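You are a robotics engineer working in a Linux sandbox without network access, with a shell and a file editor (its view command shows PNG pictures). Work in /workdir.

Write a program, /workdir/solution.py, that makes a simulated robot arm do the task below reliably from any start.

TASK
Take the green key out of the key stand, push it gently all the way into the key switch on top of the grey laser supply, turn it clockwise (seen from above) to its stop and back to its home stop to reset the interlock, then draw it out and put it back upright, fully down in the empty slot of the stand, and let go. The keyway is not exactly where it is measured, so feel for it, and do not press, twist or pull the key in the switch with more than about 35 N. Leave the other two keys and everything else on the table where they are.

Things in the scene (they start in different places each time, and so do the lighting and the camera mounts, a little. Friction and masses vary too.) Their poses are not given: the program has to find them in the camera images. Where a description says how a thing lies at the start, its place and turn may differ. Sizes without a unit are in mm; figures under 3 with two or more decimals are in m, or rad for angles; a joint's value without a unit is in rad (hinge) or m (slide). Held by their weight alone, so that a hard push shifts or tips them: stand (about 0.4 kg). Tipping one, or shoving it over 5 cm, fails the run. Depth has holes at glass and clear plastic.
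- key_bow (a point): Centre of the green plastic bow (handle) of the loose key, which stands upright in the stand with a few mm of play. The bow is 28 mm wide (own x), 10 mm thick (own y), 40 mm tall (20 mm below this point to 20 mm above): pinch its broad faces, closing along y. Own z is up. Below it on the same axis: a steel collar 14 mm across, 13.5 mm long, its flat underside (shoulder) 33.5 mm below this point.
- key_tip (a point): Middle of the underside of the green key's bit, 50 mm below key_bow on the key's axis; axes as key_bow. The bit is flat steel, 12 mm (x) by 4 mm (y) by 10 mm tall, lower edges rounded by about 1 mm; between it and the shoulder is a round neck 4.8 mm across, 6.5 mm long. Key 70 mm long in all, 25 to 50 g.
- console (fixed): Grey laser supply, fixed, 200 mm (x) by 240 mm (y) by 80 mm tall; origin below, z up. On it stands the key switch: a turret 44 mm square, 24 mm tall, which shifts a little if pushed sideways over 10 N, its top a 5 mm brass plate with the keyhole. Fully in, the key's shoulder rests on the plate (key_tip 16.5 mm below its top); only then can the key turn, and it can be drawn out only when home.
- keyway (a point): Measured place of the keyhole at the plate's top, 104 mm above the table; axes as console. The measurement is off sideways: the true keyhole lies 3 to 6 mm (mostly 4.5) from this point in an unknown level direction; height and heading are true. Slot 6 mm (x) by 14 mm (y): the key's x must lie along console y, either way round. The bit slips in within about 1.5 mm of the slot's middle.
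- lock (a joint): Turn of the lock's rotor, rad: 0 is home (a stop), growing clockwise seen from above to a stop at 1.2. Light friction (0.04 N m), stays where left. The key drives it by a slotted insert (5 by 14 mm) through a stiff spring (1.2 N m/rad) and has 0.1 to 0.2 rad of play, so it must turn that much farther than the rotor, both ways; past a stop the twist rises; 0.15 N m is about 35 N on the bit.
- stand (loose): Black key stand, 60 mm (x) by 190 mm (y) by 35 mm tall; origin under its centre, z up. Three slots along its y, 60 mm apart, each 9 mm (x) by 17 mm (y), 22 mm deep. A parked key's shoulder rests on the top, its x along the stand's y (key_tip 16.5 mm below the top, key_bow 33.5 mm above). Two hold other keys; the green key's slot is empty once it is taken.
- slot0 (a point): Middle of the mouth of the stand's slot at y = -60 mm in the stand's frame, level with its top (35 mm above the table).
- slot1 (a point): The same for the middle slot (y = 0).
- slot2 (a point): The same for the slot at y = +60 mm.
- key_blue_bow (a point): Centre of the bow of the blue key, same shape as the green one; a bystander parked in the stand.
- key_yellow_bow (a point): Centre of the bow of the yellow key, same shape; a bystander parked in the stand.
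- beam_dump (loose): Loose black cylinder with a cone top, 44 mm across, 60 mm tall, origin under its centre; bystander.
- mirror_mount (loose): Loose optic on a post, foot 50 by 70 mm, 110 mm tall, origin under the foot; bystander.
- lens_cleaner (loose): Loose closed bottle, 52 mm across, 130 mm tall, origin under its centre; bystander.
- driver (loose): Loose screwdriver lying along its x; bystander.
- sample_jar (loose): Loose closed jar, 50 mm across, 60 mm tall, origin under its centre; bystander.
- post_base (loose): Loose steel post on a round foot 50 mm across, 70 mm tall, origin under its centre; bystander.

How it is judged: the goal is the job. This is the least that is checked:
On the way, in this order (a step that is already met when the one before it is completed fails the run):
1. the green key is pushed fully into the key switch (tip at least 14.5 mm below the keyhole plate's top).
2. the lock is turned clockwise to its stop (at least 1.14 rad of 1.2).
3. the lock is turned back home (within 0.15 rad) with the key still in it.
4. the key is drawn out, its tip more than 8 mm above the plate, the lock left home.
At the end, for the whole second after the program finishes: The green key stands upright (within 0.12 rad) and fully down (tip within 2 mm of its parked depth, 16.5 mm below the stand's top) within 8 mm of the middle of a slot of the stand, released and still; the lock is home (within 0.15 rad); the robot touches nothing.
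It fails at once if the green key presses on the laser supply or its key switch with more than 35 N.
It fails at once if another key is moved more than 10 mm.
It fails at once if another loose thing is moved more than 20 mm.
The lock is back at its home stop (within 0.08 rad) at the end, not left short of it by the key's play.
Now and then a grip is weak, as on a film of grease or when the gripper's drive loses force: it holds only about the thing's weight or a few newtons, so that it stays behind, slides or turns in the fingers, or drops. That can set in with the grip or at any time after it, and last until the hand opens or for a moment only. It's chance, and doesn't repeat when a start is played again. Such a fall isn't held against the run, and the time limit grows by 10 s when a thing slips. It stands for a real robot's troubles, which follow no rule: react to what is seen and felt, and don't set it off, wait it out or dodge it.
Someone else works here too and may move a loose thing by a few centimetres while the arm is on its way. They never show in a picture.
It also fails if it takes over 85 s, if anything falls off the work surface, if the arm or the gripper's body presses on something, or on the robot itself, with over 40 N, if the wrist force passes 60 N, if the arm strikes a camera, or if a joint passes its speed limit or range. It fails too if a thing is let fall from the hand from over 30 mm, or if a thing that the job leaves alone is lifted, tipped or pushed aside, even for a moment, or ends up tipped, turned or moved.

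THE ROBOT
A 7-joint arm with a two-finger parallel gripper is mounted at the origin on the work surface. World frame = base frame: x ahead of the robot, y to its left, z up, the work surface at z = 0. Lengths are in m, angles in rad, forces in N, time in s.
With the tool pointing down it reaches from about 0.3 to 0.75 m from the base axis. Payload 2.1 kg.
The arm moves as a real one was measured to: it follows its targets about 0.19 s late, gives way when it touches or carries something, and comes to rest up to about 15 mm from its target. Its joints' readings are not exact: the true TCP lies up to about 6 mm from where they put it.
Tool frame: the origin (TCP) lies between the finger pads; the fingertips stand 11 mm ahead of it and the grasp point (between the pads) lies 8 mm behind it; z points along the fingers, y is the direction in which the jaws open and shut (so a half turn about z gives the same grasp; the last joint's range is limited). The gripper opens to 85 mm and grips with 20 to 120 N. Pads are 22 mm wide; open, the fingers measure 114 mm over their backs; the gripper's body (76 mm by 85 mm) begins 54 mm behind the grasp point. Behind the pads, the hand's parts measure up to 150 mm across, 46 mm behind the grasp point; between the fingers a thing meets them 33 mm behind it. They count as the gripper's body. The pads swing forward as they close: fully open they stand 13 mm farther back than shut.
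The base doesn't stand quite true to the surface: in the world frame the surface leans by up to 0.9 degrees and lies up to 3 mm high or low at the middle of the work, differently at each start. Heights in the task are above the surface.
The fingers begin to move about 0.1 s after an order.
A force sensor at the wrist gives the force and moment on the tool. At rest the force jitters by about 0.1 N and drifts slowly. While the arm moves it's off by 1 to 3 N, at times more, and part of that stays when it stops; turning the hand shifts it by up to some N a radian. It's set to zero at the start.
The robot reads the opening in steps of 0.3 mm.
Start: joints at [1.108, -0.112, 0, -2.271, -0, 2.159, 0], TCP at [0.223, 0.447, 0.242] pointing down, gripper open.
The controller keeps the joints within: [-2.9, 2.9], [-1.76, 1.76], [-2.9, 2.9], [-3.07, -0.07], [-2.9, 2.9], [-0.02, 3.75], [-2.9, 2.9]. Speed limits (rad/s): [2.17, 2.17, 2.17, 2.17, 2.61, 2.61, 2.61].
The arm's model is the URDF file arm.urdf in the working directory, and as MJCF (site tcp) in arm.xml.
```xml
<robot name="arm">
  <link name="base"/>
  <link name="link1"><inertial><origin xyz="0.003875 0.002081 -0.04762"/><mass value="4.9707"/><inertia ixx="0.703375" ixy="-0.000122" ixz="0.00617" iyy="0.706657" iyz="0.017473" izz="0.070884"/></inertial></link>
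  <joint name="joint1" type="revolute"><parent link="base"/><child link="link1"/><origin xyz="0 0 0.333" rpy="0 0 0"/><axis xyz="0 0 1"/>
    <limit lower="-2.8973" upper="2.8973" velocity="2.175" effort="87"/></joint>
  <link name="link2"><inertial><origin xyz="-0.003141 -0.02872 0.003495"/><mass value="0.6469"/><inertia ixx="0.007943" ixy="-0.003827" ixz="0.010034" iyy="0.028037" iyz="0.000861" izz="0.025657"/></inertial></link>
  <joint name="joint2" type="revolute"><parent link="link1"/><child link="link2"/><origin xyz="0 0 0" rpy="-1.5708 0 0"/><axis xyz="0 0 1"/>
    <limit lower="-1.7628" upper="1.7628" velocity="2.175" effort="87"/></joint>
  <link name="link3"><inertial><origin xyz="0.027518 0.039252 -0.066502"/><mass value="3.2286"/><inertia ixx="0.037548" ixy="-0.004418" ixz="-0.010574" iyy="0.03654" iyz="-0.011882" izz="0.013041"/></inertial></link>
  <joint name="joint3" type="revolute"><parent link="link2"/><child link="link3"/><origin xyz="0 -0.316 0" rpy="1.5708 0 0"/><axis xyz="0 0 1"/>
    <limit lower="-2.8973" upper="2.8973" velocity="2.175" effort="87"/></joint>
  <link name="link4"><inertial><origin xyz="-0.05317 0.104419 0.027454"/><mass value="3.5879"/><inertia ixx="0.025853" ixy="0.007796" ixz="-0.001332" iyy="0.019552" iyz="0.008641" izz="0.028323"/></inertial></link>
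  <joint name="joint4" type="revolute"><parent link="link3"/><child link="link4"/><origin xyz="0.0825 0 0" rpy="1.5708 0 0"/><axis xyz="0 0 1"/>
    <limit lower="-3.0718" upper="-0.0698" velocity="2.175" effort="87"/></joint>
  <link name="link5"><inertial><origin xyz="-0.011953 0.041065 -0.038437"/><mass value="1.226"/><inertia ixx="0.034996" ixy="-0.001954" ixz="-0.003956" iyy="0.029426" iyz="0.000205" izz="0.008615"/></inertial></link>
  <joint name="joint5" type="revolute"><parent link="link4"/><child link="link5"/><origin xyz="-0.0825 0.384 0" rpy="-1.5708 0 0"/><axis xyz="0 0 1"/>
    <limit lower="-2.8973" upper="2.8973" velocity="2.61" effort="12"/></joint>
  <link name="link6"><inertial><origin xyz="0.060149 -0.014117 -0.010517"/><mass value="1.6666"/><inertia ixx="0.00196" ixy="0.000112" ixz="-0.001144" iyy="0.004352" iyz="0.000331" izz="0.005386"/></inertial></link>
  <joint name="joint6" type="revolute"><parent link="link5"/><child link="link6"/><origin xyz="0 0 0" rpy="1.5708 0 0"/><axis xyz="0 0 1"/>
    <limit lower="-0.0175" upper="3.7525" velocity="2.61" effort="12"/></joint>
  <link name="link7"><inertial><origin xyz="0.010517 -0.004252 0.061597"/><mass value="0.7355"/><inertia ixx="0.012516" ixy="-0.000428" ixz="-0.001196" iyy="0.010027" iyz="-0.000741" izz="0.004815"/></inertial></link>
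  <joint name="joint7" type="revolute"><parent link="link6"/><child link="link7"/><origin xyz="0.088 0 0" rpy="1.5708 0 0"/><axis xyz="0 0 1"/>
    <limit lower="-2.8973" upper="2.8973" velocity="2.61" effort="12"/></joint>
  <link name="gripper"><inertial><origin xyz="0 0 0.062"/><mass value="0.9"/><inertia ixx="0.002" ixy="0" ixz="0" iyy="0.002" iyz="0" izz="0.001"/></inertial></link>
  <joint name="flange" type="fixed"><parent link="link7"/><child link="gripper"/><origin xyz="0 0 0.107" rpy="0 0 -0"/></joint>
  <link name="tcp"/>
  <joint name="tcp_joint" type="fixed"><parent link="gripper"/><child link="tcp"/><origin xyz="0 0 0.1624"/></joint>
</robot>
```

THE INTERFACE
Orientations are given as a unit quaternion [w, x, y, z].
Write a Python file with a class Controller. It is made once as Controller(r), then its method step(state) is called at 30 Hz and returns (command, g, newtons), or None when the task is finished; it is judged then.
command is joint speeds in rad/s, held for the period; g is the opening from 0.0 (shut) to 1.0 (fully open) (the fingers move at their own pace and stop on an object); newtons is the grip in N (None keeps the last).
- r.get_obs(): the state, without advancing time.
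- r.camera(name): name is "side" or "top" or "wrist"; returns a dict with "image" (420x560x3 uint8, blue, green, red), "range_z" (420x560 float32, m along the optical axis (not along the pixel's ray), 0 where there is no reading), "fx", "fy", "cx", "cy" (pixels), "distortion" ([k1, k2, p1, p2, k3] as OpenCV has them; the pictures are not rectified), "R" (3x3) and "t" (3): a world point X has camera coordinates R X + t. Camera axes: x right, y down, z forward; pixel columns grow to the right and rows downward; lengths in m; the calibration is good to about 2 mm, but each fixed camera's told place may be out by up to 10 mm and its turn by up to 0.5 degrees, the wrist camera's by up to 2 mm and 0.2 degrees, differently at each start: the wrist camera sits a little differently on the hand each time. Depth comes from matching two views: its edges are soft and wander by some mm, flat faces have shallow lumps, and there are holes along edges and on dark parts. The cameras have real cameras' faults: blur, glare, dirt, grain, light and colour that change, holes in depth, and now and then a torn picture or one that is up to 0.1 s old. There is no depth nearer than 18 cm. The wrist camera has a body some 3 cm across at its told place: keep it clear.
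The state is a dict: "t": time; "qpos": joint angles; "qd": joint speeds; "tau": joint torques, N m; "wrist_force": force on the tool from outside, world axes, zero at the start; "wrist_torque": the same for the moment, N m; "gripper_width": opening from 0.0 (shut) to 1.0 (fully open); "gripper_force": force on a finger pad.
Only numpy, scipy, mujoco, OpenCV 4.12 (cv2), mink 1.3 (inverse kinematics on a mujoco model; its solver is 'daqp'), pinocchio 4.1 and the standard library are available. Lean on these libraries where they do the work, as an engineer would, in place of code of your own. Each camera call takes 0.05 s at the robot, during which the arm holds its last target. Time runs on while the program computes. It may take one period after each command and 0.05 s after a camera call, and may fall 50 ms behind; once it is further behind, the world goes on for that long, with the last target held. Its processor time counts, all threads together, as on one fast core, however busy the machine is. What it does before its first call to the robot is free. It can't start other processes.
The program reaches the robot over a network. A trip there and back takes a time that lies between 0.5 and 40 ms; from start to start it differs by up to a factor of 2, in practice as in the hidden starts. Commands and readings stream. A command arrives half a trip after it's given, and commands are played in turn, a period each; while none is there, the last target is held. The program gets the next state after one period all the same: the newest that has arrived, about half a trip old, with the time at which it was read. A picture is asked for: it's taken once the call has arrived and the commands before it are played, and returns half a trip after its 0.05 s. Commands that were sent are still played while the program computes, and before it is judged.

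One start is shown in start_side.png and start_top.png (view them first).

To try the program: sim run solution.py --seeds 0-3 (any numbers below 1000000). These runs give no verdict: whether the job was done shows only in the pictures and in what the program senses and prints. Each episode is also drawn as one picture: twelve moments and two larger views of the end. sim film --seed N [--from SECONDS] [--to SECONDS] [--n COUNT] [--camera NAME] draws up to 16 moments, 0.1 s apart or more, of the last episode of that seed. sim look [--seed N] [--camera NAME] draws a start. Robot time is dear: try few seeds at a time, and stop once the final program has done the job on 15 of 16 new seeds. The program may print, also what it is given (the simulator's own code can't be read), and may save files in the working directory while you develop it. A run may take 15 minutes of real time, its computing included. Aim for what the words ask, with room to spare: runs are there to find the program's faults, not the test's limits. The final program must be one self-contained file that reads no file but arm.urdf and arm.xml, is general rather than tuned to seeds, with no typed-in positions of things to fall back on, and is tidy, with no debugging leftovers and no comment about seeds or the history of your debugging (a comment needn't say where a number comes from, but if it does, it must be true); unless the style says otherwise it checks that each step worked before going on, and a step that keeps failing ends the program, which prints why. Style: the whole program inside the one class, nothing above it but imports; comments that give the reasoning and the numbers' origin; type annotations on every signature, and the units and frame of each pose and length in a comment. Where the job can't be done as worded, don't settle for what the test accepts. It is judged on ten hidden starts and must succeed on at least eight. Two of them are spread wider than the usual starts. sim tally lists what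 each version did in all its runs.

View /workdir/start_side.png

View /workdir/start_top.png

```bash
cd /workdir; ls -la; cat arm.xml; sim --help; sim run --help; nproc
```

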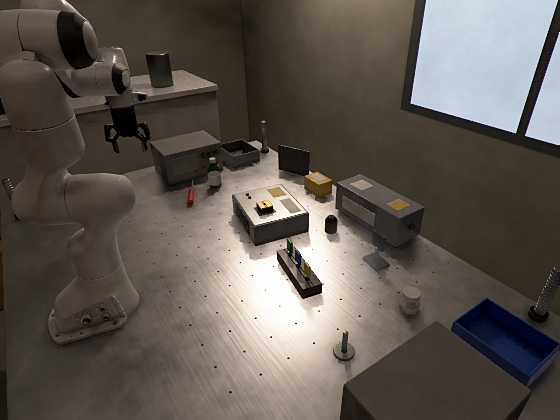

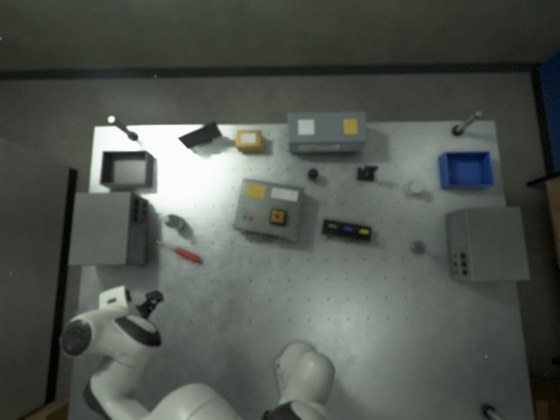

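```text
total 580
drwxr-xr-x  3 agent agent   4096 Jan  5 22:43 .
drwxr-xr-x 23 root  root    4096 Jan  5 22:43 ..
-rw-r--r--  1 agent agent   3563 Jan  1  1970 arm.urdf
-rw-r--r--  1 agent agent   2532 Jan  1  1970 arm.xml
drwxr-xr-x  2 agent agent   4096 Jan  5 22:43 pics
-rw-r--r--  1 agent agent 301726 Jan  1  1970 start_side.png
-rw-r--r--  1 agent agent 267469 Jan  1  1970 start_top.png
<mujoco model="arm">
  <compiler angle="radian" eulerseq="XYZ"/>
  <worldbody>
    <body name="link1" pos="0 0 0.333" euler="0 0 0">
      <joint name="joint1" axis="0 0 1" range="-2.8973 2.8973" armature="0.175"/>
      <inertial pos="0.003875 0.002081 -0.04762" mass="4.9707" fullinertia="0.703375 0.706657 0.070884 -0.000122 0.00617 0.017473"/>
      <body name="link2" pos="0 0 0" euler="-1.5708 0 0">
        <joint name="joint2" axis="0 0 1" range="-1.7628 1.7628" armature="0.14"/>
        <inertial pos="-0.003141 -0.02872 0.003495" mass="0.6469" fullinertia="0.007943 0.028037 0.025657 -0.003827 0.010034 0.000861"/>
        <body name="link3" pos="0 -0.316 0" euler="1.5708 0 0">
          <joint name="joint3" axis="0 0 1" range="-2.8973 2.8973" armature="0.111"/>
          <inertial pos="0.027518 0.039252 -0.066502" mass="3.2286" fullinertia="0.037548 0.03654 0.013041 -0.004418 -0.010574 -0.011882"/>
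          <body name="link4" pos="0.0825 0 0" euler="1.5708 0 0">
            <joint name="joint4" axis="0 0 1" range="-3.0718 -0.0698" armature="0.136"/>
            <inertial pos="-0.05317 0.104419 0.027454" mass="3.5879" fullinertia="0.025853 0.019552 0.028323 0.007796 -0.001332 0.008641"/>
            <body name="link5" pos="-0.0825 0.384 0" euler="-1.5708 0 0">
              <joint name="joint5" axis="0 0 1" range="-2.8973 2.8973" armature="0.0451"/>
              <inertial pos="-0.011953 0.041065 -0.038437" mass="1.226" fullinertia="0.034996 0.029426 0.008615 -0.001954 -0.003956 0.000205"/>
              <body name="link6" pos="0 0 0" euler="1.5708 0 0">
                <joint name="joint6" axis="0 0 1" range="-0.0175 3.7525" armature="0.0313"/>
                <inertial pos="0.060149 -0.014117 -0.010517" mass="1.6666" fullinertia="0.00196 0.004352 0.005386 0.000112 -0.001144 0.000331"/>
                <body name="link7" pos="0.088 0 0" euler="1.5708 0 0">
                  <joint name="joint7" axis="0 0 1" range="-2.8973 2.8973" armature="0.0281"/>
                  <inertial pos="0.010517 -0.004252 0.061597" mass="0.7355" fullinertia="0.012516 0.010027 0.004815 -0.000428 -0.001196 -0.000741"/>
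                  <body name="gripper" pos="0 0 0.107" euler="0 0 -0">
                    <inertial pos="0 0 0.062" mass="0.9" diaginertia="0.002 0.002 0.001"/>
                    <site name="tcp" pos="0 0 0.1624"/>
                  </body>
                </body>
              </body>
            </body>
          </body>
        </body>
      </body>
    </body>
  </worldbody>
</mujoco>usage: sim [-h] {run,look,film,tally} ...

positional arguments:
  {run,look,film,tally}

options:
  -h, --help            show this help message and exit
usage: sim run [-h] [--seeds SEEDS] [--film] program

positional arguments:
  program

options:
  -h, --help     show this help message and exit
  --seeds SEEDS
  --film
4
```

```bash
cd /workdir; sim look --help; sim film --help; for s in 1 2 3 4 5 6; do sim look --seed $s --camera top; done; sim look --seed 1 --camera wrist; ls pics; sim tally
```

```text
usage: sim look [-h] [--seed SEED] [--camera CAMERA]

options:
  -h, --help       show this help message and exit
  --seed SEED
  --camera CAMERA
usage: sim film [-h] [--seed SEED] [--from START] [--to STOP] [--n N]
                [--camera CAMERA]

options:
  -h, --help       show this help message and exit
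  --seed SEED
  --from START
  --to STOP
  --n N
  --camera CAMERA
picture: /workdir/pics/look_1.png
picture: /workdir/pics/look_2.png
picture: /workdir/pics/look_3.png
picture: /workdir/pics/look_4.png
picture: /workdir/pics/look_5.png
picture: /workdir/pics/look_6.png
picture: /workdir/pics/look_7.png
look_1.png
look_2.png
look_3.png
look_4.png
look_5.png
look_6.png
look_7.png
no runs yet
```

```bash
cd /workdir; python -c "
import cv2,numpy as np
im=[cv2.imread(f'pics/look_{i}.png') for i in range(1,8)]
print([i.shape for i in im])
cv2.imwrite('pics/m.png',np.vstack([np.hstack(im[:3]),np.hstack(im[3:6])]))"
```

View /workdir/pics/m.png

View /workdir/pics/look_7.png

```text
[(420, 560, 3), (420, 560, 3), (420, 560, 3), (420, 560, 3), (420, 560, 3), (420, 560, 3), (420, 560, 3)]
```

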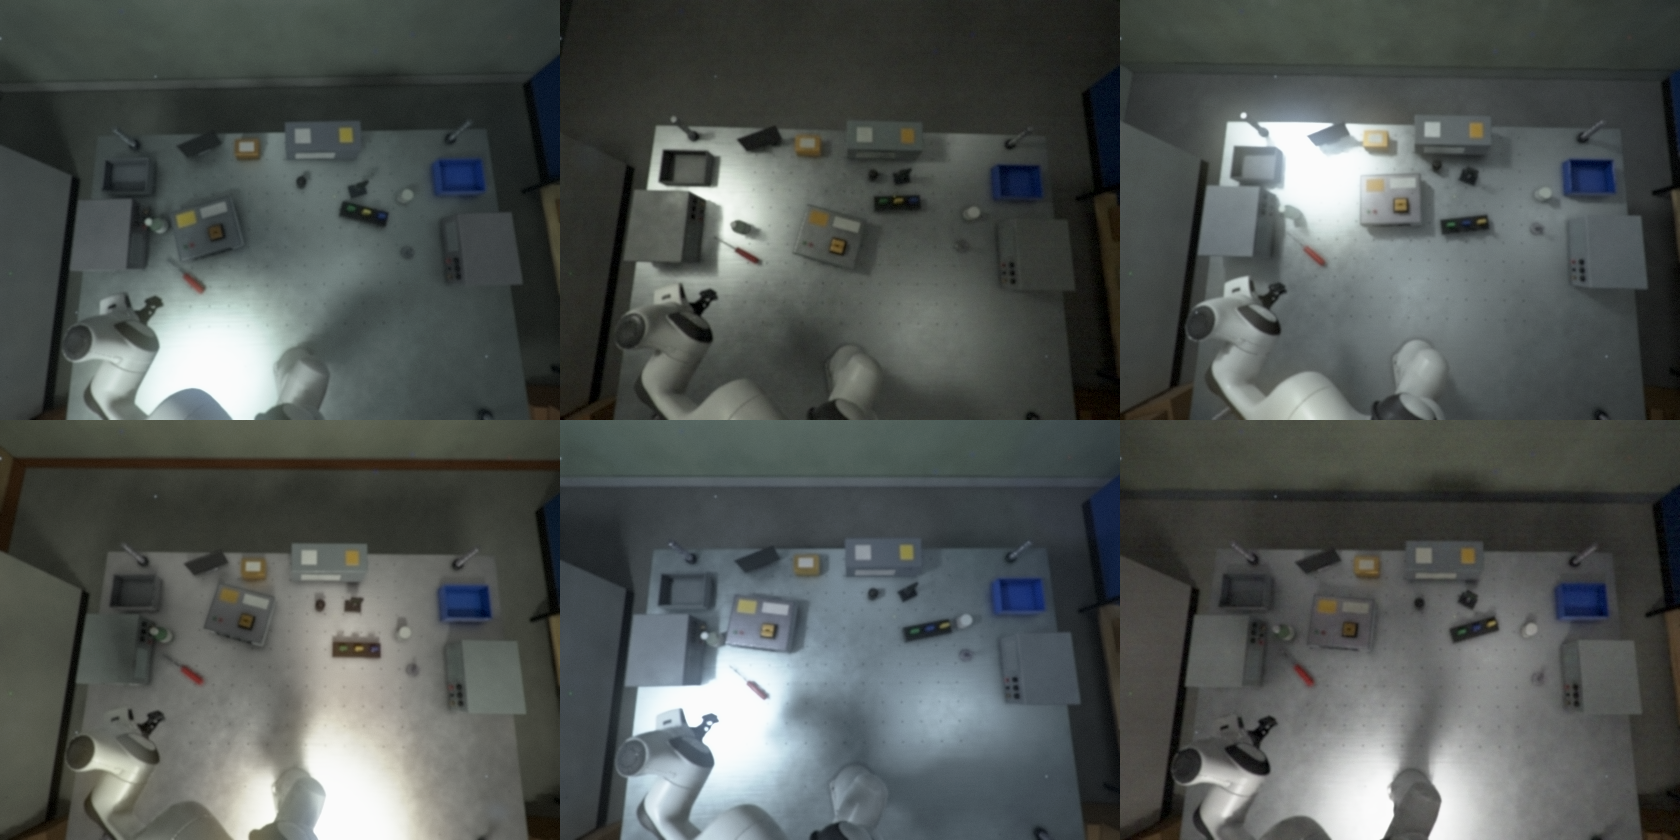

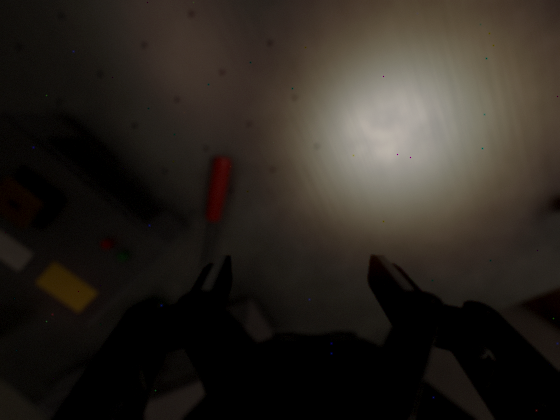

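```bash
cd /workdir; mkdir -p data dev; cat > dev/p0.py <<'E'
import numpy as np, pickle, time, os
class Controller:
    def __init__(s,r): s.r=r
    def step(s,st):
        d={n:s.r.camera(n) for n in('top','side','wrist')}
        d['top2']=s.r.camera('top'); d['top3']=s.r.camera('top')
        d['st']=st
        pickle.dump(d,open(f'data/p0_{time.time_ns()}.pkl','wb'))
        np.set_printoptions(precision=4,suppress=True)
        for n in('top','side','wrist'):
            c=d[n];print(n,c['fx'],c['fy'],c['cx'],c['cy'],c['distortion'],-np.array(c['R']).T@c['t'],c['R'])
        print(st)
        return None
E
time sim run dev/p0.py --seeds 0-3; ls data
```

```text
seed 0: ran (1.55 s)
  peaks (forces smoothed over 0.04 s; joint_speed as a share of its limit): {'wrist_N': 0.04, 'joint_speed': 0.0}
  printed:
    top 303.8233333333334 303.8233333333334 294.96999999999997 212.74333333333334 [0. 0. 0. 0. 0.] [ 0.3674 -0.017   1.2149] [[-0.0101 -0.9999 -0.0069]
     [-0.9837  0.0112 -0.1796]
     [ 0.1797  0.005  -0.9837]]
    side 377.475 377.06666666666666 287.94083333333333 210.02499999999998 [-0.0546  0.0641  0.0003 -0.     -0.0207] [-0.0213 -0.8918  0.7299] [[ 0.83   -0.5577 -0.0007]
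     [-0.2896 -0.43   -0.8551]
     [ 0.4766  0.71   -0.5184]]
    wrist 234.94916666666668 234.94916666666668 279.5 209.5 [0. 0. 0. 0. 0.] [0.2005 0.3715 0.375 ] [[-0.8946  0.4468 -0.0007]
     [ 0.4248  0.8511  0.3084]
     [ 0.1384  0.2756 -0.9513]]
    {'t': 0.0, 'qpos': array([ 1.108 , -0.1124, -0.    , -2.27  , -0.    ,  2.1594,  0.    ]), 'qd': array([-0.0008,  0.    , -0.0005,  0.0001,  0.0004,  0.0007,  0.0002]), 'tau': array([ -0.1143, -26.1849,  -0.2131,  22.1646,   0.5747,   2.3704,
            -0.0362]), 'wrist_force': array([0., 0., 0.]), 'wrist_torque': array([-0.0038, -0.0024, -0.0057]), 'gripper_force': 0.0, 'gripper_width': 0.9985011709601873}
seed 1: ran (1.55 s)
  peaks (forces smoothed over 0.04 s; joint_speed as a share of its limit): {'wrist_N': 0.03, 'joint_speed': 0.0}
  printed:
    top 303.8233333333334 303.8233333333334 294.96999999999997 212.74333333333334 [0. 0. 0. 0. 0.] [0.359  0.0059 1.2333] [[-0.0201 -0.9998 -0.0049]
     [-0.9843  0.0206 -0.1753]
     [ 0.1753  0.0013 -0.9845]]
    side 377.475 377.06666666666666 287.94083333333333 210.02499999999998 [-0.0546  0.0641  0.0003 -0.     -0.0207] [-0.0128 -0.8708  0.7582] [[ 0.818  -0.5743 -0.0331]
     [-0.3345 -0.428  -0.8396]
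     [ 0.468   0.6979 -0.5422]]
    wrist 234.94916666666668 234.94916666666668 279.5 209.5 [0. 0. 0. 0. 0.] [0.2005 0.3715 0.375 ] [[-0.8946  0.4468 -0.0007]
     [ 0.4248  0.8511  0.3084]
     [ 0.1384  0.2756 -0.9513]]
    {'t': 0.0, 'qpos': array([ 1.108 , -0.1123,  0.    , -2.27  ,  0.    ,  2.1595, -0.    ]), 'qd': array([-0.0006,  0.0002,  0.0007,  0.0001, -0.    ,  0.0004,  0.0005]), 'tau': array([ -0.3082, -25.8283,  -0.418 ,  22.2992,   0.5907,   2.4045,
            -0.0352]), 'wrist_force': array([0., 0., 0.]), 'wrist_torque': array([ 0.0056, -0.0128,  0.0038]), 'gripper_force': 0.0, 'gripper_width': 0.9985011709601873}
seed 2: ran (1.55 s)
  peaks (forces smoothed over 0.04 s; joint_speed as a share of its limit): {'wrist_N': 0.05, 'joint_speed': 0.0}
  printed:
    top 303.8233333333334 303.8233333333334 294.96999999999997 212.74333333333334 [0. 0. 0. 0. 0.] [0.3552 0.0066 1.2411] [[ 0.0112 -0.9998  0.0164]
     [-0.9822 -0.0141 -0.1872]
     [ 0.1874 -0.014  -0.9822]]
    side 377.475 377.06666666666666 287.94083333333333 210.02499999999998 [-0.0546  0.0641  0.0003 -0.     -0.0207] [-0.026  -0.8739  0.7621] [[ 0.8164 -0.5774  0.0065]
     [-0.3052 -0.4411 -0.844 ]
     [ 0.4902  0.6871 -0.5363]]
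    wrist 234.94916666666668 234.94916666666668 279.5 209.5 [0. 0. 0. 0. 0.] [0.2005 0.3715 0.375 ] [[-0.8946  0.4468 -0.0007]
     [ 0.4248  0.8511  0.3084]
     [ 0.1384  0.2756 -0.9513]]
    {'t': 0.0, 'qpos': array([ 1.108 , -0.1123, -0.    , -2.27  , -0.    ,  2.1595,  0.    ]), 'qd': array([ 0.0005,  0.0002,  0.0003, -0.0008,  0.0002, -0.0005,  0.0001]), 'tau': array([ -0.0658, -26.262 ,  -0.1739,  22.1364,   0.5775,   2.3646,
            -0.0511]), 'wrist_force': array([0., 0., 0.]), 'wrist_torque': array([ 0.0014,  0.0074, -0.004 ]), 'gripper_force': 0.0, 'gripper_width': 0.9985011709601873}
seed 3: ran (1.55 s)
  peaks (forces smoothed over 0.04 s; joint_speed as a share of its limit): {'wrist_N': 0.04, 'joint_speed': 0.0}
  printed:
    top 303.8233333333334 303.8233333333334 294.96999999999997 212.74333333333334 [0. 0. 0. 0. 0.] [ 0.3537 -0.0016  1.2346] [[ 0.0234 -0.9997 -0.0084]
     [-0.9854 -0.0217 -0.1689]
     [ 0.1686  0.0122 -0.9856]]
    side 377.475 377.06666666666666 287.94083333333333 210.02499999999998 [-0.0546  0.0641  0.0003 -0.     -0.0207] [-0.0529 -0.8612  0.7219] [[ 0.8185 -0.574   0.0238]
     [-0.2795 -0.4339 -0.8565]
     [ 0.502   0.6944 -0.5156]]
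    wrist 234.94916666666668 234.94916666666668 279.5 209.5 [0. 0. 0. 0. 0.] [0.2005 0.3715 0.375 ] [[-0.8946  0.4469 -0.0007]
     [ 0.4249  0.8511  0.3084]
     [ 0.1384  0.2756 -0.9513]]
    {'t': 0.0, 'qpos': array([ 1.108 , -0.1123, -0.0001, -2.27  ,  0.    ,  2.1595,  0.    ]), 'qd': array([ 0.0001,  0.0006,  0.0001, -0.0003,  0.0002, -0.0006, -0.0002]), 'tau': array([  0.319 , -26.2554,   0.2415,  22.1224,   0.5798,   2.3714,
            -0.0362]), 'wrist_force': array([0., 0., 0.]), 'wrist_torque': array([-0.0037, -0.0052, -0.0079]), 'gripper_force': 0.0, 'gripper_width': 0.9985011709601873}
4 run
p0_1799214507189276445.pkl
p0_1799214507590414082.pkl
p0_1799214507625059387.pkl
p0_1799214508289147162.pkl

real	0m7.435s
user	0m0.024s
sys	0m0.023s
```

```bash
cd /workdir; cat > dev/u.py <<'E'
import numpy as np, cv2, pickle, glob, mujoco
np.set_printoptions(precision=4,suppress=True,linewidth=200)
M=mujoco.MjModel.from_xml_path('/workdir/arm.xml');D=mujoco.MjData(M)
def fk(q):
    D.qpos[:]=q; mujoco.mj_kinematics(M,D); return D.site_xpos[0].copy(),D.site_xmat[0].reshape(3,3).copy()
def cloud(c):
    v,u=np.mgrid[:420,:560]
    K=np.array([[c['fx'],0,c['cx']],[0,c['fy'],c['cy']],[0,0,1]])
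    n=cv2.undistortPoints(np.stack([u,v],-1).reshape(-1,1,2).astype(float),K,np.array(c['distortion'])).reshape(420,560,2)
    z=c['range_z']; P=np.dstack([n*z[...,None],z])
    return (P-c['t'])@np.array(c['R'])
def hm(c,lo=-0.01,hi=0.13):
    h=cloud(c)[...,2]; im=cv2.applyColorMap(np.clip((h-lo)/(hi-lo)*255,0,255).astype(np.uint8),cv2.COLORMAP_TURBO); im[c['range_z']==0]=0; return im
E
cat > dev/a0.py <<'E'
from u import *
rows=[]
for f in sorted(glob.glob('data/p0_*')):
    d=pickle.load(open(f,'rb'))
    c=d['wrist'];p,R=fk(d['st']['qpos']);print(R.T@(-c['R'].T@c['t']-p),'\n',R.T@c['R'].T,R)
    cr=lambda im:cv2.resize(im[110:290,140:440],None,fx=2,fy=2)
    cs=lambda im:cv2.resize(im[150:330,170:400],None,fx=2,fy=2)
    rows.append(np.hstack([cr(d['top']['image']),cr(hm(d['top'])),cs(d['side']['image']),cs(hm(d['side']))]))
cv2.imwrite('pics/m.png',np.vstack(rows))
E
python dev/a0.py | head -8
```

View /workdir/pics/m.png

```text
[-0.0783  0.0135 -0.1321] 
 [[ 0.0004  0.9518  0.3067]
 [-1.      0.0001  0.0008]
 [ 0.0007 -0.3067  0.9518]] [[ 0.4464  0.8948  0.0008]
 [ 0.8948 -0.4464  0.0016]
 [ 0.0018 -0.     -1.    ]]
[-0.0783  0.0135 -0.1321] 
 [[ 0.0004  0.9518  0.3066]
```

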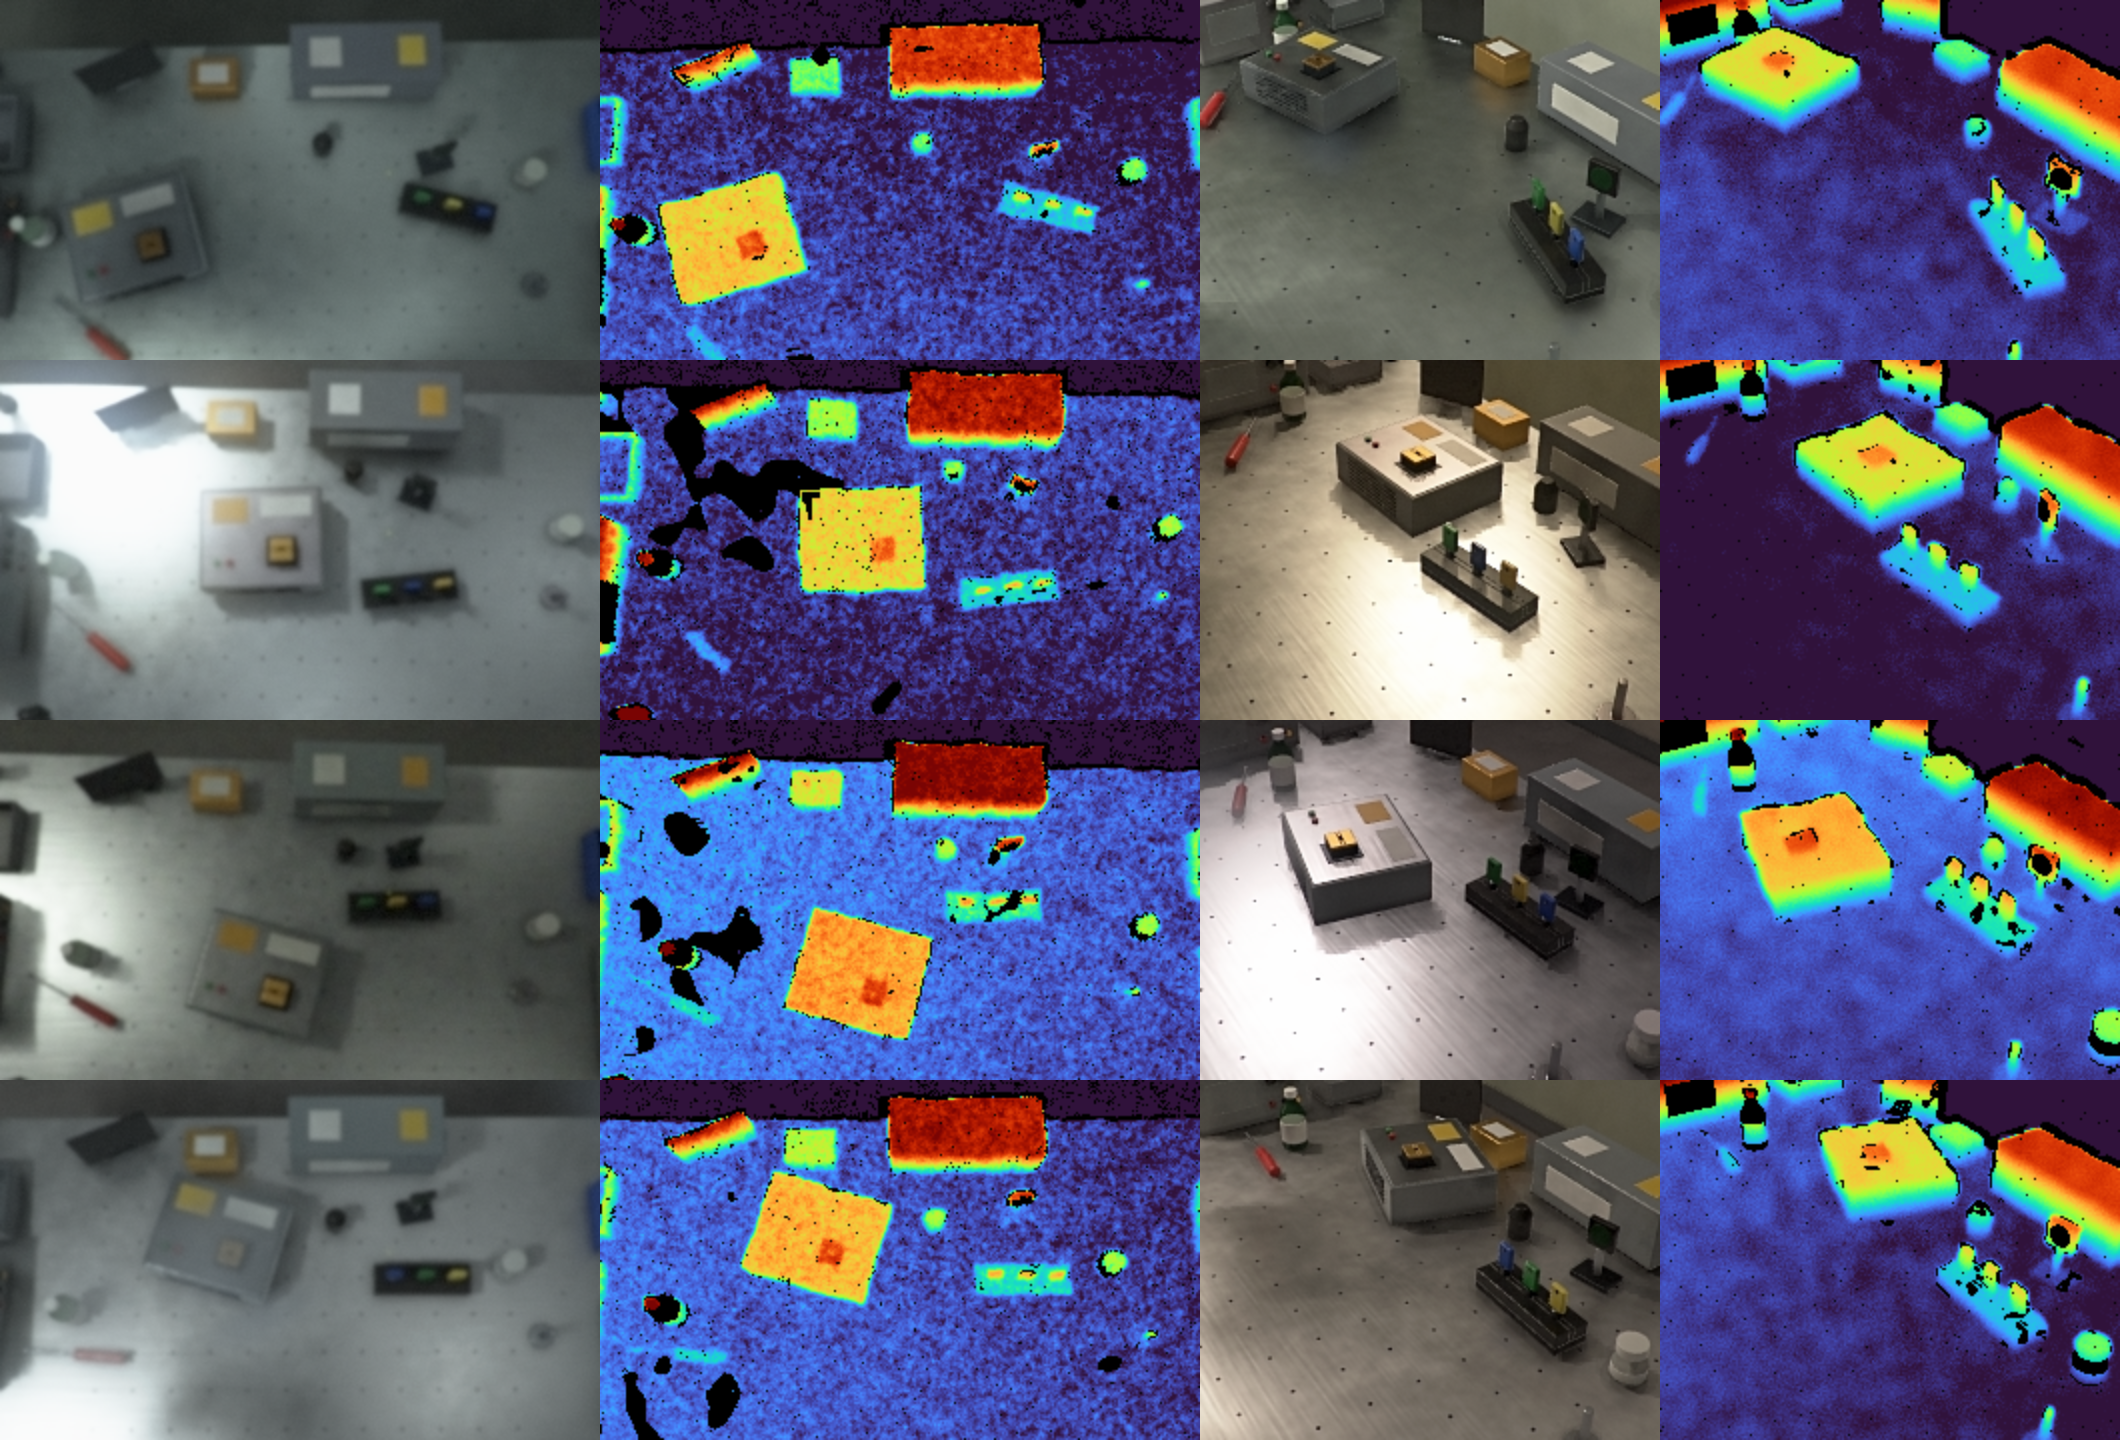

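```bash
cd /workdir; cat > dev/p1.py <<'E'
import numpy as np, pickle, time, cv2, mujoco, mink
from scipy.spatial.transform import Rotation
class Controller:
    DT=1/30
    def __init__(s,r):
        s.r=r; s.m=mujoco.MjModel.from_xml_path('arm.xml'); s.d=mujoco.MjData(s.m)
        s.cfg=mink.Configuration(s.m)
        s.task=mink.FrameTask('tcp','site',1.0,0.5); s.post=mink.PostureTask(s.m,cost=[0,0,.02,0,0,0,0]); s.post.set_target(np.zeros(7))
        s.gen=None; s.g=1.;s.N=40.; s.log=[];s.pics=[];s.tag=''
    def fk(s,q):
        s.d.qpos[:]=q; mujoco.mj_kinematics(s.m,s.d); return s.d.site_xpos[0].copy(),s.d.site_xmat[0].reshape(3,3).copy()
    def cloud(s,c):
        v,u=np.nonzero(c['range_z']>0)
        K=np.array([[c['fx'],0,c['cx']],[0,c['fy'],c['cy']],[0,0,1]])
        n=cv2.undistortPoints(np.stack([u,v],-1).reshape(-1,1,2).astype(float),K,np.array(c['distortion'])).reshape(-1,2)
        z=c['range_z'][v,u][:,None]
        return (np.hstack([n*z,z])-c['t'])@np.array(c['R'])
    def hmap(s,c):
        P=s.cloud(c); P=P[(P[:,0]>.2)&(P[:,0]<.9)&(abs(P[:,1])<.55)]
        A=np.c_[P[:,:2],np.ones(len(P))]; co=np.array([0,0,np.percentile(P[:,2],35)])
        for tol in(.02,.012,.008,.006):
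            k=abs(P[:,2]-A@co)<tol; co=np.linalg.lstsq(A[k],P[k,2],rcond=None)[0]
        H=np.full((140,220),-1.,np.float32)
        np.maximum.at(H,(((P[:,0]-.2)/.005).astype(int),((P[:,1]+.55)/.005).astype(int)),P[:,2]-A@co)
        return H
    def box(s,Hs,size,lo,hi):
        ins=sum(np.where(H<-.5,0,np.where((H>lo)&(H<hi),1,-1)) for H in Hs).astype(np.float32)
        out=sum(np.where(H<-.5,0,np.where(H<.018,1,-1)) for H in Hs).astype(np.float32)
        n=int(np.hypot(*size)/.01)+8; x,y=np.mgrid[-n:n+1,-n:n+1]*.005; best=(-9,)
        for a in np.arange(-np.pi/2,np.pi/2,.05):
            e=np.maximum(abs(x*np.cos(a)+y*np.sin(a))-size[0]/2,abs(-x*np.sin(a)+y*np.cos(a))-size[1]/2)
            ki=(e<0).astype(np.float32);ko=((e>.004)&(e<.025)).astype(np.float32)
            sc=(cv2.filter2D(ins,-1,ki/ki.sum(),borderType=0)+cv2.filter2D(out,-1,ko/ko.sum(),borderType=0))/2/len(Hs)
            i,j=np.unravel_index(sc.argmax(),sc.shape)
            if sc[i,j]>best[0]:best=(sc[i,j],np.array([.2025+i*.005,-.5475+j*.005]),a)
        return best
    def ik(s,p,yaw):
        R=Rotation.from_euler('xz',[np.pi,yaw]).as_matrix()
        s.task.set_target(mink.SE3.from_rotation_and_translation(mink.SO3.from_matrix(R),p))
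        for _ in range(2): s.cfg.integrate_inplace(mink.solve_ik(s.cfg,[s.task,s.post],1.,'daqp',1e-6),1.)
        return s.cfg.q.copy()
    def move(s,p,yaw,T):
        p0,y0=s.p.copy(),s.yaw;n=int(T*30)
        for i in range(1,n+1):
            u=i/n;u=u**3*(10-15*u+6*u*u); s.p=p0+(np.array(p)-p0)*u;s.yaw=y0+(yaw-y0)*u; yield
    def wait(s,T):
        for i in range(int(T*30)):yield
    def snap(s,tag,n='wrist'):
        c=s.r.camera(n);s.pics.append((tag,c,s.st));return c
    def run(s):
        Hs=[s.hmap(s.snap(n,n)) for n in('top','side')]
        con=s.box(Hs,(.2,.24),.065,.115);st=s.box(Hs,(.06,.19),.022,.1);print(con,st)
        c,sn=np.cos(con[2]),np.sin(con[2]);tur=con[1]+np.array([[c,-sn],[sn,c]])@[-.03,-.04]
        yc=con[2]+np.pi/2;ys=st[2]+np.pi/2
        yield from s.move([*tur,.24],yc,2.);yield from s.wait(1);s.snap('c24')
        yield from s.move([*tur,.18],yc,1.);yield from s.wait(1);s.snap('c18');s.snap('c18b')
        s.tag='small'
        for d in([.002,0,0],[.004,0,0],[.008,0,0],[0,0,0],[0,.002,0],[0,.004,0],[0,.008,0],[0,0,0],[0,0,-.003],[0,0,-.01]):
            yield from s.move(np.array([*tur,.18])+d,yc,.3);yield from s.wait(.8)
        s.g=.12;s.tag=''
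        yield from s.move([*tur,.15],yc,.6);yield from s.wait(1);s.snap('c15')
        s.g=.5
        yield from s.move([*tur,.2],yc,.6)
        yield from s.move([*st[1],.2],ys,1.5);yield from s.wait(1);s.snap('s20')
        yield from s.move([*st[1],.15],ys,.7);yield from s.wait(1);s.snap('s15')
        yield from s.move([*st[1],.125],ys,.7);yield from s.wait(1);s.snap('s12')
    def step(s,st):
        s.st=st
        if s.gen is None:
            s.q=st['qpos'].copy();s.cfg.update(s.q);s.p,R=s.fk(s.q);s.yaw=np.arctan2(R[1,0],R[0,0]);s.gen=s.run()
        try: next(s.gen)
        except StopIteration:
            pickle.dump((s.log,s.pics),open(f'data/p1_{time.time_ns()}.pkl','wb'));return None
        v=(s.ik(s.p,s.yaw)-s.q)/s.DT; s.q=s.q+v*s.DT
        s.log.append((st,s.q.copy(),s.p.copy(),s.yaw,s.tag))
        return v,s.g,s.N
E
python - <<'E'
import sys;sys.path.insert(0,'dev')
from u import *
import p1,time
C=p1.Controller(None)
for f in sorted(glob.glob('data/p0_*')):
    d=pickle.load(open(f,'rb'));t=time.process_time()
    Hs=[C.hmap(d[n]) for n in('top','side')]
    print(C.box(Hs,(.2,.24),.065,.115),C.box(Hs,(.06,.19),.022,.1),time.process_time()-t)
E
python -c "import matplotlib;print(matplotlib.__version__)"
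```

```text
(np.float32(0.5017686), array([0.5175, 0.3375]), np.float64(0.2792036732051051)) (np.float32(0.661368), array([ 0.5675, -0.2725]), np.float64(-0.2707963267948954)) 1.047047497
(np.float32(0.60585856), array([0.6075, 0.1125]), np.float64(0.07920367320510491)) (np.float32(0.7421315), array([ 0.5225, -0.1825]), np.float64(0.12920367320510495)) 0.9808359069999999
(np.float32(0.67157495), array([0.4825, 0.0875]), np.float64(-0.2707963267948954)) (np.float32(0.7013244), array([ 0.6325, -0.1775]), np.float64(0.029203673205104863)) 0.9151833620000001
(np.float32(0.5414105), array([0.6675, 0.1675]), np.float64(-0.2707963267948954)) (np.float32(0.69006956), array([ 0.5925, -0.2325]), np.float64(-0.02079632679489518)) 0.9537026229999999
Traceback (most recent call last):
  File "<string>", line 1, in <module>
    import matplotlib;print(matplotlib.__version__)
    ^^^^^^^^^^^^^^^^^
ModuleNotFoundError: No module named 'matplotlib'
```

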